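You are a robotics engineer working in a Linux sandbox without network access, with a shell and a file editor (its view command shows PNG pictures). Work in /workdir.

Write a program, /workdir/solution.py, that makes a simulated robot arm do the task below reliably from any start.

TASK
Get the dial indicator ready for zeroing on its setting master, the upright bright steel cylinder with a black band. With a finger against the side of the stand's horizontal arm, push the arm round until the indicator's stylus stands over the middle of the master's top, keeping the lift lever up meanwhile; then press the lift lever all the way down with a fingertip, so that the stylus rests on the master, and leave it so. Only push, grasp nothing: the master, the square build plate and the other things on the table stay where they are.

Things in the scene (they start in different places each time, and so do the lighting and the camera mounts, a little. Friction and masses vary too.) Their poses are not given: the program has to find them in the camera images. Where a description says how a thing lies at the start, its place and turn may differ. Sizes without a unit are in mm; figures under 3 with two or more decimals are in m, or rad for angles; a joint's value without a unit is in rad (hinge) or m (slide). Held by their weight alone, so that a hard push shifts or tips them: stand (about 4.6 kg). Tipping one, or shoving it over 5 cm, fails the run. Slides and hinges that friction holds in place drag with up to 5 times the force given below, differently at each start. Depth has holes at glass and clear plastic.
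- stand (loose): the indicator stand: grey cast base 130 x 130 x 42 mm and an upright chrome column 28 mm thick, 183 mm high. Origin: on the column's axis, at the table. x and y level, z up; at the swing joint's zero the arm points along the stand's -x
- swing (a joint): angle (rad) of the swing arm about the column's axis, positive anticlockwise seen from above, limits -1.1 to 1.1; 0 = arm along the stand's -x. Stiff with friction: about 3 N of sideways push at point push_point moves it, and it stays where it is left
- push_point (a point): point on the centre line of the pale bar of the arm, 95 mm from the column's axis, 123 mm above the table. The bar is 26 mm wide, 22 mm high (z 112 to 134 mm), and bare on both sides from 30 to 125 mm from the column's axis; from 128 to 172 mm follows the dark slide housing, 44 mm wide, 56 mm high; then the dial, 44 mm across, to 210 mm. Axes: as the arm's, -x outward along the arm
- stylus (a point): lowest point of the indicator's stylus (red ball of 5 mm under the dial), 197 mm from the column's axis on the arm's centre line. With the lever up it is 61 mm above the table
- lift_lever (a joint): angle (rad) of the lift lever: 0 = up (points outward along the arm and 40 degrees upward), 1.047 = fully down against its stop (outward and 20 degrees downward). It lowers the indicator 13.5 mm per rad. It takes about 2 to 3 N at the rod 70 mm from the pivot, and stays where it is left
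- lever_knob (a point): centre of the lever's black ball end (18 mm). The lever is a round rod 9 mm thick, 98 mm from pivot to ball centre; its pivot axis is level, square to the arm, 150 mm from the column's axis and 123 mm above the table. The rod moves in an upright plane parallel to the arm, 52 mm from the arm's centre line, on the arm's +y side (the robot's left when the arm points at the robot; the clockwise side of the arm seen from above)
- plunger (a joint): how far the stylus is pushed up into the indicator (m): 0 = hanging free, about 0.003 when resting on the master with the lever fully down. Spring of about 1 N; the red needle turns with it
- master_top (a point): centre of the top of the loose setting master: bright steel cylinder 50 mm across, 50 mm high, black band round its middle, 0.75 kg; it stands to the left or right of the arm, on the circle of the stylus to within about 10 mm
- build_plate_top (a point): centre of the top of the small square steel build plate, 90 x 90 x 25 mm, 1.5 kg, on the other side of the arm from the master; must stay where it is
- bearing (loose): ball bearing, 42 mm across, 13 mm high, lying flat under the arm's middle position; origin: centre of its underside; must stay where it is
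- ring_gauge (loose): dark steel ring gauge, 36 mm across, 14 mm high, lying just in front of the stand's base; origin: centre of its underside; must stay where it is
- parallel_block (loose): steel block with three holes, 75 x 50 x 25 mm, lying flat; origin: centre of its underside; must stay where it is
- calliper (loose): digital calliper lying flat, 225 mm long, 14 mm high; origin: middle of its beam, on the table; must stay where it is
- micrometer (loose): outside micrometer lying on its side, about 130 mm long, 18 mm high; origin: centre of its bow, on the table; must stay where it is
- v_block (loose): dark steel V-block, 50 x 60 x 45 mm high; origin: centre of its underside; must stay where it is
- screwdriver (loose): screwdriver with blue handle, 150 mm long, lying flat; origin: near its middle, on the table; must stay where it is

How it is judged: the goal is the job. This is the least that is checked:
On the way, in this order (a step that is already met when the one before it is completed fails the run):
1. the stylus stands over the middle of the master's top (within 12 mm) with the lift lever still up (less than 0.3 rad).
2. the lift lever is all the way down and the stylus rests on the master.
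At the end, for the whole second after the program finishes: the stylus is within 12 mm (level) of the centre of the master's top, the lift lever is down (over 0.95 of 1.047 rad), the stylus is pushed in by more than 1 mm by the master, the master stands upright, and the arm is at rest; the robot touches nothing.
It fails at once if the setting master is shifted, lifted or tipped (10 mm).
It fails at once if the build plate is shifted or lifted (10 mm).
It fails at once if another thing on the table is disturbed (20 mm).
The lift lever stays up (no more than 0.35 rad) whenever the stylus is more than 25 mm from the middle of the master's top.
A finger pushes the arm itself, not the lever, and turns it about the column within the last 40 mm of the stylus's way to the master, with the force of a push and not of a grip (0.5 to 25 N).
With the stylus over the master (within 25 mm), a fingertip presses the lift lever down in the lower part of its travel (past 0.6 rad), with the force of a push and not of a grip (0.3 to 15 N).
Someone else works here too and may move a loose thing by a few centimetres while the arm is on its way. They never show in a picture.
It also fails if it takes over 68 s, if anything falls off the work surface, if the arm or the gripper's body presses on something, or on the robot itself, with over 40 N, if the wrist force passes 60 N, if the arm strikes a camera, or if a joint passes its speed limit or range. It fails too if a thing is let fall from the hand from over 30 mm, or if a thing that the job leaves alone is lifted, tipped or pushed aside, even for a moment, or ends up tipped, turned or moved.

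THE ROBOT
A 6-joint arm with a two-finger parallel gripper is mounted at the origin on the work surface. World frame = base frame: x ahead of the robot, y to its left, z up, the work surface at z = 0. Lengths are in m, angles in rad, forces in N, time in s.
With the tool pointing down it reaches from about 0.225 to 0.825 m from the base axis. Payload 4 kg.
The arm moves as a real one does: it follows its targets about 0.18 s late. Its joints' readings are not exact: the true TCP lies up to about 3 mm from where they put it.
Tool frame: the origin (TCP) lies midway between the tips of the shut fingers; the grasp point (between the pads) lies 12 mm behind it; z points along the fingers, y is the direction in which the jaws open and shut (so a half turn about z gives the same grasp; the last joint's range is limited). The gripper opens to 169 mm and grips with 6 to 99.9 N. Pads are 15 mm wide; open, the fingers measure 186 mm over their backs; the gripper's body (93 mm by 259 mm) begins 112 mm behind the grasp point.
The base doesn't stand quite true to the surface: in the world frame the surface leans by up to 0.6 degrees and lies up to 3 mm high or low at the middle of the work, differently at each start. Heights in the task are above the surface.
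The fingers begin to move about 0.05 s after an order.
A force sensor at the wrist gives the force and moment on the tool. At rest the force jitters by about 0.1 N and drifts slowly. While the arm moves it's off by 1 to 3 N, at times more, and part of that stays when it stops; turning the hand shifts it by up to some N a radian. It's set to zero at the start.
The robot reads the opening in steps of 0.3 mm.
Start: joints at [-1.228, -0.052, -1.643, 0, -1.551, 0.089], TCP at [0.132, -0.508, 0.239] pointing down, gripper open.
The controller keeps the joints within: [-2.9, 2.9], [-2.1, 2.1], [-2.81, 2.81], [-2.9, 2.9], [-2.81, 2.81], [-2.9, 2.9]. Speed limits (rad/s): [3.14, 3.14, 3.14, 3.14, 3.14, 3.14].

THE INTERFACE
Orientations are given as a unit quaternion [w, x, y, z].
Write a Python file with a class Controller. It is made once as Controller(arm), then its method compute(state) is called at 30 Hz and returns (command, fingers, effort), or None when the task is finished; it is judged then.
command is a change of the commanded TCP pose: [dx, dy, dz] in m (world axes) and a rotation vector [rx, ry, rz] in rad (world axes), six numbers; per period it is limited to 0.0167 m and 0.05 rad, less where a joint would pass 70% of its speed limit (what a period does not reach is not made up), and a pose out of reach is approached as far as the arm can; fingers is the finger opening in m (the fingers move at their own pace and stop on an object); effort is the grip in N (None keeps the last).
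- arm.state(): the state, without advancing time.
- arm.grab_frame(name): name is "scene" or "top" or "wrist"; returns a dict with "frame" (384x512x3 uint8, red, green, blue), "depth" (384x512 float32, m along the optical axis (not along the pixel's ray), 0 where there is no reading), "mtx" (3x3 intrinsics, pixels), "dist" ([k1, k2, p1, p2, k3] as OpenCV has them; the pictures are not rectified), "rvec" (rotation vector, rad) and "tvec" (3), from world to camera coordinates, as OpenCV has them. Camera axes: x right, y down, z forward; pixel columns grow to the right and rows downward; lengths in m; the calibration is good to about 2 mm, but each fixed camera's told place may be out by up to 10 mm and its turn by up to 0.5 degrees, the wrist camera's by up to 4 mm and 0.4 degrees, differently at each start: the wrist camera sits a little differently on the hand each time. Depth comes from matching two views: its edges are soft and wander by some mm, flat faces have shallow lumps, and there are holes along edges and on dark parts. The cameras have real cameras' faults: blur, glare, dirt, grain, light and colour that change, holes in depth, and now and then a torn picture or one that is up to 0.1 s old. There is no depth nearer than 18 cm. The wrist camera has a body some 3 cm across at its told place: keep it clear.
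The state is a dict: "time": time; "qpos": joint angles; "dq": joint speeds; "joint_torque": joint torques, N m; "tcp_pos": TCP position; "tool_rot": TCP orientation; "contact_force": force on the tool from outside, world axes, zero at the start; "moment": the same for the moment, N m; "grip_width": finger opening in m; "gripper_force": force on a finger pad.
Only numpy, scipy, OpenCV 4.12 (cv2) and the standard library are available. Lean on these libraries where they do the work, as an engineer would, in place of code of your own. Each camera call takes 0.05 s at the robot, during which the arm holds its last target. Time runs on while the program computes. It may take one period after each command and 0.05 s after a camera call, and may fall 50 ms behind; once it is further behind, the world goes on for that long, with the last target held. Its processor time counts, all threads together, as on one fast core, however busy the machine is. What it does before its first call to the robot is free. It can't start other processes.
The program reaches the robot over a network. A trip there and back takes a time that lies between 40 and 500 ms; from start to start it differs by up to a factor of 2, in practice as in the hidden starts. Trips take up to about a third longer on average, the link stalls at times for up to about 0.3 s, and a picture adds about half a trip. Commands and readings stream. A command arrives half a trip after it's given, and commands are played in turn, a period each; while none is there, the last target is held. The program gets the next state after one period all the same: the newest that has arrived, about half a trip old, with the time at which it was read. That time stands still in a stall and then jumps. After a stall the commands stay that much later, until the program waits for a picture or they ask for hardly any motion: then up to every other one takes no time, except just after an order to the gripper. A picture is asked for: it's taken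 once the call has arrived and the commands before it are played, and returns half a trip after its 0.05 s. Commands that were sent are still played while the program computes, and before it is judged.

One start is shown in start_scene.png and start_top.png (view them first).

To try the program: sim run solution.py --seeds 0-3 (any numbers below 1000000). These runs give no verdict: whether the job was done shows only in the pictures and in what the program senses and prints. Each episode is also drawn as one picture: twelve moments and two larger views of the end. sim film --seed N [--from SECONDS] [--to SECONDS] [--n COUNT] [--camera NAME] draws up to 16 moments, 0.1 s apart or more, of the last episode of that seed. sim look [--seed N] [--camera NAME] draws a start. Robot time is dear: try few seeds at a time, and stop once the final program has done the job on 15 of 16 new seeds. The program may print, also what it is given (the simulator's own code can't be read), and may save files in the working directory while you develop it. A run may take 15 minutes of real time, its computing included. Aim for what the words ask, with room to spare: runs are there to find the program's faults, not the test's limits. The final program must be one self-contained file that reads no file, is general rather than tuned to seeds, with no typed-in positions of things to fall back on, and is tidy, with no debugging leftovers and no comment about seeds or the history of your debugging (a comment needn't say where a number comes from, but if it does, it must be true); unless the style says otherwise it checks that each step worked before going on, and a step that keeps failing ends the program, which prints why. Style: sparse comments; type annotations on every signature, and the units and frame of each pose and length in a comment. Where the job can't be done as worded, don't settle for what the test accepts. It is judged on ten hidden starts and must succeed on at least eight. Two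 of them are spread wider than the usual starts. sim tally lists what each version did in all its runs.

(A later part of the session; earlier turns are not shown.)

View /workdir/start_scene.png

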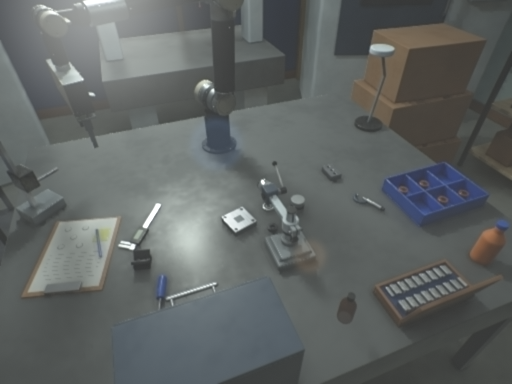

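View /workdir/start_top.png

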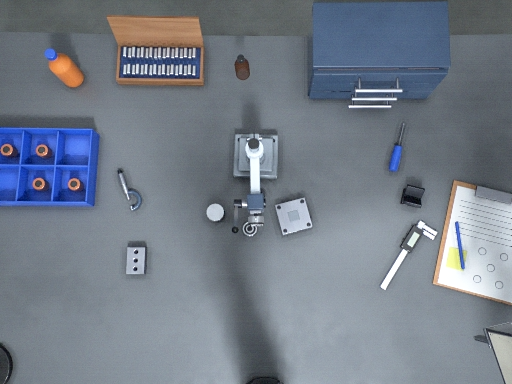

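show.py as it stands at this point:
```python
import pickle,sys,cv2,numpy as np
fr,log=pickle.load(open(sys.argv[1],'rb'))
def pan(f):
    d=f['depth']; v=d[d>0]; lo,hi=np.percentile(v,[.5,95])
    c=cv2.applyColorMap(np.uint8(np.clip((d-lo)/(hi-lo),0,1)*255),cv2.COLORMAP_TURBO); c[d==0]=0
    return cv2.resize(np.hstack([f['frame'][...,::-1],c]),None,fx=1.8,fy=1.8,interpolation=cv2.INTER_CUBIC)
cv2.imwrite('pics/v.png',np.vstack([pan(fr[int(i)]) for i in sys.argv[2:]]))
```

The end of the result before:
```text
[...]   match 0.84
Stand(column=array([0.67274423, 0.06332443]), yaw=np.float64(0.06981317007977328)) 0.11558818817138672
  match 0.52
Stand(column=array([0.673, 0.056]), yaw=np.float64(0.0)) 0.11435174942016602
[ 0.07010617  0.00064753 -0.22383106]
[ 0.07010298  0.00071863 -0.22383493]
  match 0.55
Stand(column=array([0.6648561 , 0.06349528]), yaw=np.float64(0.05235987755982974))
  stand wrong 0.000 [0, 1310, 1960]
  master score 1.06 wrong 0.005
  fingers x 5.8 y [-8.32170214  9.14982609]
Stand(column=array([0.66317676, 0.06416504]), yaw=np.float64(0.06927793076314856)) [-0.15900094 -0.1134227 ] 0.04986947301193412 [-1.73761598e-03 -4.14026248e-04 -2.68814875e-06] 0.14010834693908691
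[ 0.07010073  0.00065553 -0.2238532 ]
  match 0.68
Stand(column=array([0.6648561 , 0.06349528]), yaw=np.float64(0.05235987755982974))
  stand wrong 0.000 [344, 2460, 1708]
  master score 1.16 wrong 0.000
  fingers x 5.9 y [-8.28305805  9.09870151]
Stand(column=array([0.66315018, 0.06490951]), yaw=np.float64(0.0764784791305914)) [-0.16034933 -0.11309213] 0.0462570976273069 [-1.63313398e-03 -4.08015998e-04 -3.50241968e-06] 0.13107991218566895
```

```bash
cd /workdir; cat solution.py devtail.py > dev.py; sim run dev.py --seeds 0-1
cat > pl.py <<'E'
import pickle,sys,cv2,numpy as np
rows=[]
for n in sys.argv[1:]:
    fr,log=pickle.load(open(n,'rb'))
    im=np.full((380,1800,3),255,np.uint8); T=log[-1]['time']
    X=lambda t:int(t/T*1790); Y=lambda f:int(230-f*13)
    for f in range(-10,18,2): cv2.line(im,(0,Y(f)),(1800,Y(f)),(220,)*3); cv2.putText(im,str(f),(0,Y(f)),0,.4,(0,0,0))
    for t in range(int(T)+1): cv2.line(im,(X(t),0),(X(t),380),(235,)*3); cv2.putText(im,str(t),(X(t),375),0,.4,(0,0,0))
    for k,c in enumerate([(0,0,255),(0,160,0),(255,0,0)]):
        cv2.polylines(im,[np.int32([(X(l['time']),Y(l['f'][k])) for l in log])],False,c)
    cv2.polylines(im,[np.int32([(X(l['time']),Y(l['tcp_pos'][2]*50)) for l in log])],False,(0,0,0))
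    for l in log:
        if l['ph']=='feel': cv2.circle(im,(X(l['time']),5),2,(0,140,255),-1)
    cv2.putText(im,n,(40,20),0,.5,(0,0,0)); rows.append(im)
cv2.imwrite('pics/v.png',np.vstack(rows))
E
python3 pl.py data/run*.pkl
```

View /workdir/pics/v.png

```text
seed 0: ran (51.88 s, 1.1 s of it while the program computed)
  peaks (forces smoothed over 0.04 s; joint_speed as a share of its limit): {'wrist_N': 8.9, 'joint_speed': 0.36}
  printed:
      match 0.86
    top [673.  63.] 0.07
      match 0.74
      stand wrong 0.004 [1607, 2880, 1992]
      fingers x 5.9 y [-8.51796916  8.84969507]
      master score 1.13 wrong 0.027
    t 4.1 col [663.6  66. ] yaw 0.076 master_w [511.8 -59.7] rad 0.0 tan 121.4 lever 0.057
      match 0.78
      stand wrong 0.003 [1951, 3533, 2544]
      fingers x 5.0 y [-7.65162911  9.58422115]
      master score 0.84 wrong 0.003
    t 15.6 col [663.7  62.8] yaw 0.630 master_w [512.  -61.2] rad -1.1 tan 10.9 lever 0.060
      match 0.79
      stand wrong 0.003 [1945, 3068, 2641]
      fingers x 4.9 y [-7.64976681  9.48847816]
      master score 0.81 wrong 0.005
    t 25.4 col [663.6  62.8] yaw 0.642 master_w [512.  -62.1] rad -0.6 tan 9.3 lever 0.060
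      match 0.79
      stand wrong 0.003 [1925, 3558, 2596]
      fingers x 5.0 y [-7.60379467  9.68002379]
      master score 0.54 wrong 0.000
    t 35.3 col [663.7  62.9] yaw 0.689 master_w [512.  -61.8] rad -0.7 tan -0.1 lever 0.056
    feel 1.0745510204081563
      match 0.81
      stand wrong 0.002 [1942, 3202, 2571]
      fingers x 5.7 y [-8.02046926  9.32422587]
      master score 0.45 wrong 0.000
    t 49.6 col [663.6  62.8] yaw 0.689 master_w [512.6 -61.4] rad -1.5 tan -0.2 lever 1.049
    Done: stylus 1.5 mm from the master's middle, lever at 1.05 rad.
    data/run_663_65.pkl
    push max 9.1; press max 7.1; feel max 2.8; 
seed 1: ran (39.68 s, 1.02 s of it while the program computed)
  peaks (forces smoothed over 0.04 s; joint_speed as a share of its limit): {'wrist_N': 10.08, 'joint_speed': 0.24}
  printed:
      match 0.84
    top [720.  15.] 0.42
      match 0.77
      stand wrong 0.005 [1744, 3387, 2262]
      fingers x 6.6 y [-11.80341832   5.28202031]
      master score 1.13 wrong 0.017
    t 4.0 col [726.8   1.7] yaw 0.393 master_w [530.   34.7] rad 2.6 tan -110.2 lever 0.044
      match 0.78
      stand wrong 0.001 [1871, 3600, 2571]
      fingers x 6.3 y [-12.02418464   5.33369449]
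      master score 0.32 wrong 0.003
    t 14.2 col [727.4   3. ] yaw -0.116 master_w [533.   34.9] rad -0.0 tan -9.1 lever 0.049
      match 0.79
      stand wrong 0.002 [1861, 3626, 2579]
      fingers x 6.2 y [-11.98280519   5.22877488]
      master score 0.50 wrong 0.009
    t 23.9 col [727.3   3. ] yaw -0.149 master_w [532.7  35. ] rad 0.3 tan -2.8 lever 0.048
    feel 1.0674081632652999
      match 0.81
      stand wrong 0.002 [1890, 3644, 2606]
      fingers x 6.5 y [-11.72668705   5.31267604]
      master score 0.40 wrong 0.009
    t 37.7 col [727.3   2.8] yaw -0.150 master_w [532.6  35.2] rad 0.4 tan -2.9 lever 1.056
    Done: stylus 2.9 mm from the master's middle, lever at 1.06 rad.
    data/run_726_1.pkl
    push max 10.8; press max 7.0; feel max 4.0; 
seed 0 drawn, picture: /workdir/pics/film_3_0.png
seed 1 drawn, picture: /workdir/pics/film_3_1.png
2 run
```

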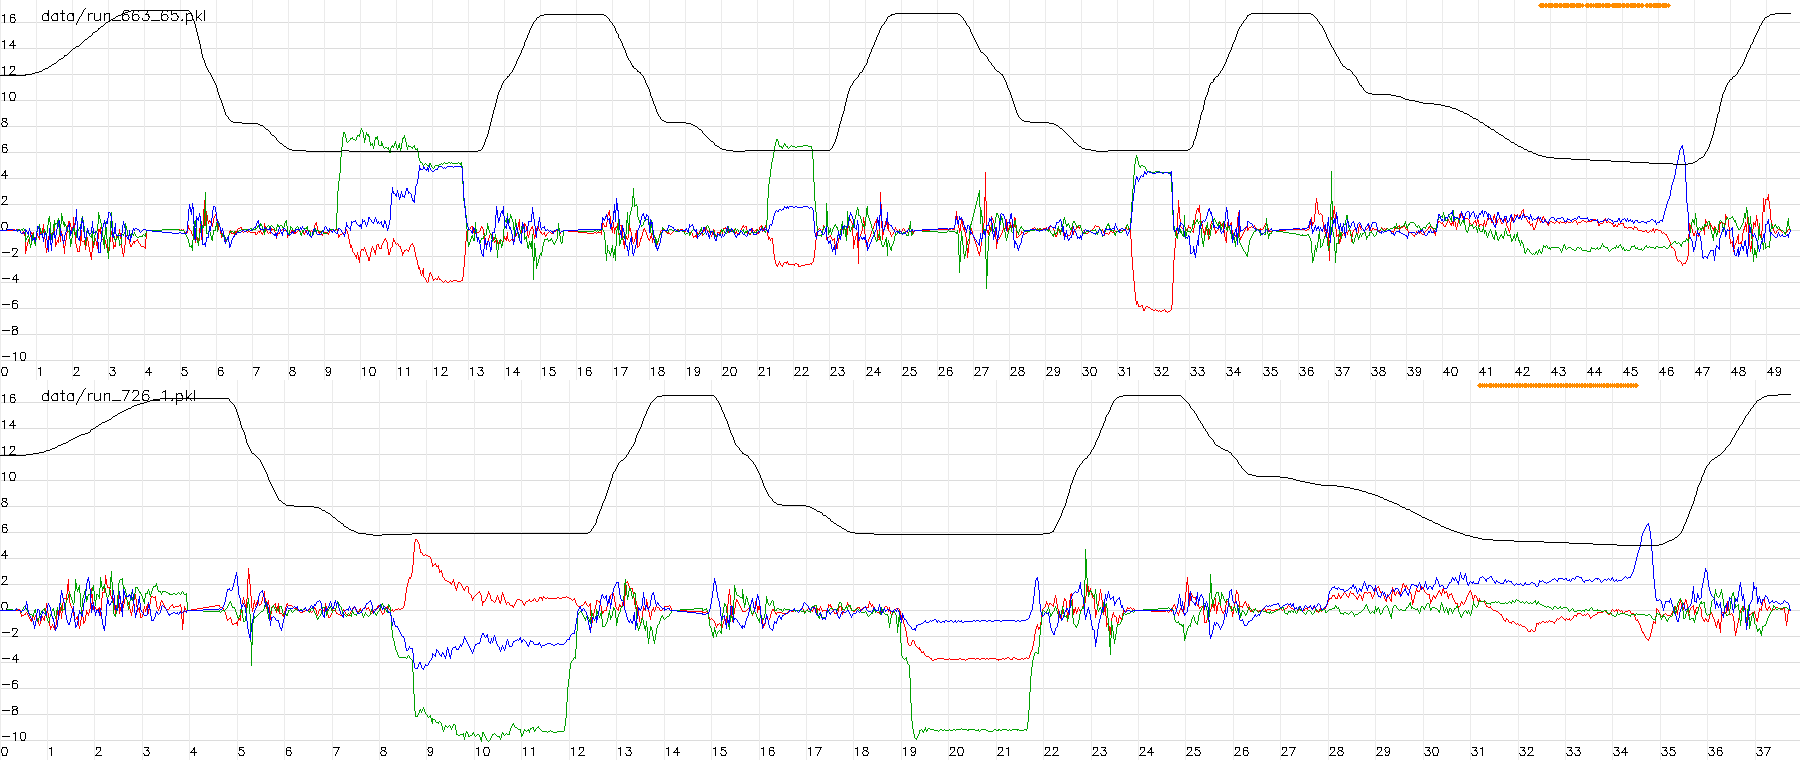

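```bash
cd /workdir; cat > an.py <<'E'
import pickle,sys,numpy as np
from scipy.spatial.transform import Rotation as R
np.set_printoptions(precision=1,suppress=True,linewidth=200)
fr,log=pickle.load(open(sys.argv[1],'rb')); V=pickle.load(open(sys.argv[1]+'v','rb'))
for l in log[::3]:
    if float(sys.argv[2])<l['time']<float(sys.argv[3]):
        v=[v for v in V if v[0]<l['time']][-1]
        def arm(p):
            q=(p-v[4])@v[3]; return R.from_euler('z',-v[2]).apply(q-np.r_[v[1],0])*1e3
        r=R.from_quat(l['tool_rot'],scalar_first=True)
        print('%.2f'%l['time'],arm(l['tcp_pos']),arm(l['tg']),r.inv().apply(l['f']),'%.1f %.1f'%(l['grip_width']*1e3,l['gripper_force']), r.inv().apply(l['moment']))
E
python3 an.py data/run_726_1.pkl 17.8 22.3; echo; python3 an.py data/run_663_65.pkl 20.3 23
```

View /workdir/pics/film_3_1.png

```text
17.89 [-106.1  -34.   119.9] [-106.   -32.7  117. ] [ 0.4 -0.4  0. ] 0.5 0.0 [ 0.  0. -0.]
18.00 [-106.2  -33.9  117.7] [-106.   -30.9  117. ] [-0.1  0.1  0.2] 0.5 0.0 [ 0.  0. -0.]
18.11 [-106.1  -33.6  117. ] [-106.   -28.7  117. ] [ 0.2 -0.   0.2] 0.5 0.0 [-0.  0. -0.]
18.20 [-106.   -33.1  116.8] [-106.   -26.5  117. ] [ 0.2  0.2 -0.1] 0.5 0.0 [ 0.  0. -0.]
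18.30 [-106.1  -32.3  116.5] [-106.   -24.5  117. ] [0.2 0.5 0.1] 0.5 0.0 [-0.  0. -0.]
18.40 [-106.3  -30.   116.3] [-106.   -22.9  117. ] [0.4 0.2 0.1] 0.5 0.0 [ 0.  0. -0.]
18.51 [-106.6  -27.3  115.9] [-106.   -22.1  117. ] [-0.2  0.   0. ] 0.5 0.0 [ 0. -0. -0.]
18.59 [-106.8  -25.4  115.7] [-106.   -21.8  117. ] [-0.1 -0.2  0.3] 0.5 0.0 [ 0.  0. -0.]
18.70 [-107.1  -23.   115.5] [-106.1  -20.9  117. ] [ 0.2  0.3 -0. ] 0.5 0.0 [ 0.  0. -0.]
18.80 [-107.2  -22.   115.4] [-106.2  -19.5  117. ] [-0.4  0.4  0.1] 0.5 0.3 [-0.1 -0.1 -0. ]
18.91 [-106.7  -22.6  115.7] [-106.4  -17.7  117. ] [0.2 0.4 0.1] 0.5 0.0 [ 0.  0. -0.]
19.01 [-106.5  -21.8  116. ] [-106.5  -15.9  117. ] [-0.1  3.4  1. ] 0.5 1.8 [-0.8 -0.  -0. ]
19.10 [-106.5  -21.9  116. ] [-106.6  -14.2  117. ] [-1.2  3.8  0.9] 0.5 1.9 [-0.9 -0.3 -0. ]
19.21 [-106.6  -21.8  116.1] [-106.7  -12.9  117. ] [-1.5  8.4  1.4] 0.5 4.0 [-2.  -0.4 -0. ]
19.30 [-106.7  -21.6  116.1] [-106.7  -12.2  117. ] [-1.3 10.2  1.7] 0.5 4.8 [-2.4 -0.4 -0.1]
19.38 [-106.9  -20.7  116.1] [-106.7  -12.2  117. ] [-1.5  9.6  1.2] 0.5 4.7 [-2.3 -0.5 -0.1]
19.50 [-107.   -19.3  116.1] [-106.7  -12.2  117. ] [-2.1  9.5  0.9] 0.5 4.7 [-2.3 -0.5 -0. ]
19.61 [-107.1  -18.7  116.1] [-106.7  -12.2  117. ] [-2.2  9.6  0.9] 0.5 4.7 [-2.3 -0.5 -0.1]
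19.70 [-107.2  -18.4  116.1] [-106.7  -12.2  117. ] [-2.3  9.8  0.8] 0.5 4.7 [-2.3 -0.5 -0. ]
19.78 [-107.2  -18.4  116.1] [-106.7  -12.2  117. ] [-2.2  9.8  0.9] 0.5 4.7 [-2.3 -0.5 -0. ]
19.90 [-107.2  -18.3  116.1] [-106.7  -12.2  117. ] [-2.3  9.7  1. ] 0.5 4.7 [-2.3 -0.5 -0. ]
20.01 [-107.2  -18.3  116.1] [-106.7  -12.2  117. ] [-2.2  9.6  1. ] 0.5 4.7 [-2.3 -0.5 -0. ]
20.10 [-107.2  -18.4  116.1] [-106.7  -12.2  117. ] [-2.2  9.7  1. ] 0.5 4.7 [-2.3 -0.5 -0. ]
20.20 [-107.2  -18.3  116.1] [-106.7  -12.2  117. ] [-2.3  9.7  0.9] 0.5 4.7 [-2.3 -0.5 -0. ]
20.30 [-107.2  -18.3  116.1] [-106.7  -12.2  117. ] [-2.3  9.7  1. ] 0.5 4.7 [-2.3 -0.5 -0. ]
20.41 [-107.2  -18.3  116.1] [-106.7  -12.2  117. ] [-2.2  9.7  1. ] 0.5 4.7 [-2.3 -0.5 -0. ]
20.50 [-107.2  -18.3  116.1] [-106.7  -12.2  117. ] [-2.2  9.7  1. ] 0.5 4.7 [-2.3 -0.5 -0. ]
20.59 [-107.2  -18.3  116.1] [-106.7  -12.2  117. ] [-2.2  9.8  0.9] 0.5 4.7 [-2.3 -0.5 -0. ]
20.70 [-107.2  -18.3  116.1] [-106.7  -12.2  117. ] [-2.2  9.7  0.9] 0.5 4.7 [-2.3 -0.5 -0. ]
20.80 [-107.2  -18.3  116.1] [-106.7  -12.2  117. ] [-2.2  9.7  1. ] 0.5 4.7 [-2.3 -0.5 -0. ]
20.90 [-107.2  -18.4  116.1] [-106.7  -12.2  117. ] [-2.2  9.8  1. ] 0.5 4.7 [-2.3 -0.5 -0. ]
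21.00 [-107.2  -18.3  116.1] [-106.7  -12.2  117. ] [-2.3  9.7  0.9] 0.5 4.7 [-2.3 -0.5 -0. ]
21.11 [-107.2  -18.3  116.1] [-106.7  -12.2  117. ] [-2.2  9.8  1. ] 0.5 4.7 [-2.3 -0.5 -0. ]
21.20 [-107.2  -18.3  116.1] [-106.7  -12.2  117. ] [-2.2  9.7  0.9] 0.5 4.7 [-2.3 -0.5 -0. ]
21.30 [-107.2  -18.3  116.1] [-106.7  -12.2  117. ] [-2.3  9.7  0.9] 0.5 4.7 [-2.3 -0.5 -0. ]
21.40 [-107.2  -18.3  116.1] [-106.7  -12.7  117. ] [-2.2  9.7  1. ] 0.5 4.7 [-2.3 -0.5 -0. ]
21.49 [-107.2  -18.3  116.1] [-106.8  -15.3  117. ] [-2.3  9.7  0.9] 0.5 4.7 [-2.3 -0.5 -0. ]
21.59 [-107.2  -18.3  116.1] [-107.   -18.8  117. ] [-2.2  9.7  0.9] 0.5 4.7 [-2.3 -0.5 -0. ]
21.70 [-107.2  -18.4  116.1] [-107.1  -22.   117. ] [-2.4  7.7  0.7] 0.5 3.7 [-1.8 -0.6 -0. ]
21.81 [-107.2  -18.5  116. ] [-107.2  -24.   117. ] [-1.6  3.8 -1.3] 0.5 1.9 [-0.9 -0.4 -0. ]
21.90 [-107.2  -18.4  115.9] [-107.3  -24.1  119.7] [-0.9  3.5 -2. ] 0.5 1.7 [-0.8 -0.2 -0. ]
22.00 [-106.3  -19.   116.2] [-107.4  -24.1  132.4] [0.1 0.1 0.4] 0.5 0.0 [ 0.  0. -0.]
22.10 [-106.   -20.7  117.2] [-107.6  -24.1  152.2] [ 0.3 -0.2  0.2] 0.5 0.0 [ 0.  0. -0.]
22.20 [-106.9  -21.9  120.3] [-107.8  -24.1  175.6] [0.3 0.  1.9] 0.5 0.0 [ 0.  0. -0.]

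20.35 [-106.6   32.7  115.5] [-106.    24.3  117. ] [-0.2 -0.1  0.1] 0.5 0.0 [ 0. -0. -0.]
20.43 [-107.3   31.7  114.9] [-106.    22.8  117. ] [-0.1 -0.1  0.6] 0.5 0.0 [ 0. -0. -0.]
20.53 [-107.    29.1  115.3] [-106.    22.1  117. ] [-0.2  0.1  0. ] 0.5 0.0 [-0. -0. -0.]
20.64 [-106.6   26.5  115.9] [-106.    21.9  117. ] [-0.1  0.4  0.3] 0.5 0.0 [-0. -0. -0.]
20.73 [-106.3   24.5  116.2] [-106.1   21.4  117. ] [-0.3 -0.1  0.5] 0.5 0.0 [-0. -0. -0.]
20.83 [-105.9   22.9  116.4] [-106.3   20.7  117. ] [-0.2  0.1 -0.1] 0.5 0.0 [-0.  -0.1 -0. ]
20.93 [-105.6   22.   116.5] [-106.4   19.7  117. ] [-0.2  0.1  0.4] 0.5 0.0 [ 0. -0. -0.]
21.04 [-105.6   21.5  116.6] [-106.6   18.7  117. ] [-0.3 -0.1  0.1] 0.5 0.0 [ 0. -0. -0.]
21.14 [-105.8   21.   116.6] [-106.8   17.7  117. ] [ 0.1 -0.3  0. ] 0.5 0.0 [ 0.  -0.1 -0. ]
21.23 [-106.1   20.4  116.6] [-106.9   16.9  117. ] [ 0.2  0.4 -0. ] 0.5 0.0 [ 0. -0. -0.]
21.34 [-106.3   20.1  116.6] [-107.    16.3  117. ] [ 1.8 -3.3 -0.2] 0.5 1.7 [ 0.8  0.4 -0. ]
21.42 [-106.4   20.1  116.6] [-107.1   16.1  117. ] [ 2.7 -4.6 -0.6] 0.5 2.3 [ 1.1  0.6 -0. ]
21.52 [-106.5   20.1  116.6] [-107.1   16.1  117. ] [ 2.2 -7.2 -1.5] 0.5 3.5 [1.7 0.5 0. ]
21.62 [-106.6   19.6  116.6] [-107.1   16.1  117. ] [ 2.1 -6.6 -1.5] 0.5 3.4 [1.6 0.5 0. ]
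21.73 [-106.7   19.1  116.6] [-107.1   16.1  117. ] [ 2.  -6.6 -1.6] 0.5 3.4 [1.6 0.4 0. ]
21.84 [-106.8   18.8  116.6] [-107.1   16.1  117. ] [ 2.2 -6.6 -1.8] 0.5 3.4 [1.6 0.4 0. ]
21.93 [-106.8   18.8  116.6] [-107.1   16.1  117. ] [ 2.1 -6.7 -1.8] 0.5 3.4 [1.6 0.4 0. ]
22.02 [-106.8   18.8  116.6] [-107.1   16.7  117. ] [ 2.  -6.6 -1.7] 0.5 3.4 [1.6 0.4 0. ]
22.13 [-106.8   18.7  116.6] [-107.2   19.2  117. ] [ 2.  -6.7 -1.7] 0.5 3.4 [1.7 0.4 0. ]
22.15 [-106.8   18.7  116.6] [-107.4   22.7  116.9] [ 1.9 -6.8 -1.7] 0.5 3.4 [1.6 0.4 0. ]
22.15 [-106.8   18.7  116.6] [-107.6   26.   116.9] [ 1.9 -6.8 -1.7] 0.5 3.4 [1.6 0.4 0. ]
22.44 [-106.8   18.7  116.6] [-107.7   27.9  116.9] [ 2.  -6.7 -1.7] 0.5 3.4 [1.6 0.4 0. ]
22.53 [-106.8   18.7  116.6] [-107.7   28.1  119.5] [ 1.9 -6.3 -1.7] 0.5 3.3 [1.6 0.4 0. ]
22.64 [-106.8   18.9  116.7] [-107.7   28.2  131.7] [ 0.3 -0.9  0.6] 0.5 0.5 [ 0.2  0.1 -0. ]
22.72 [-106.8   19.3  116.9] [-107.6   28.4  150.7] [-0.2  0.4  0. ] 0.5 0.0 [-0. -0. -0.]
22.84 [-107.6   22.8  116.8] [-107.6   28.7  173.1] [0.4 0.1 0.4] 0.5 0.0 [ 0.  -0.1 -0. ]
22.91 [-107.8   25.   116.7] [-107.5   28.9  195.6] [-0.2 -0.1 -0.3] 0.5 0.0 [-0.  -0.1 -0. ]
```

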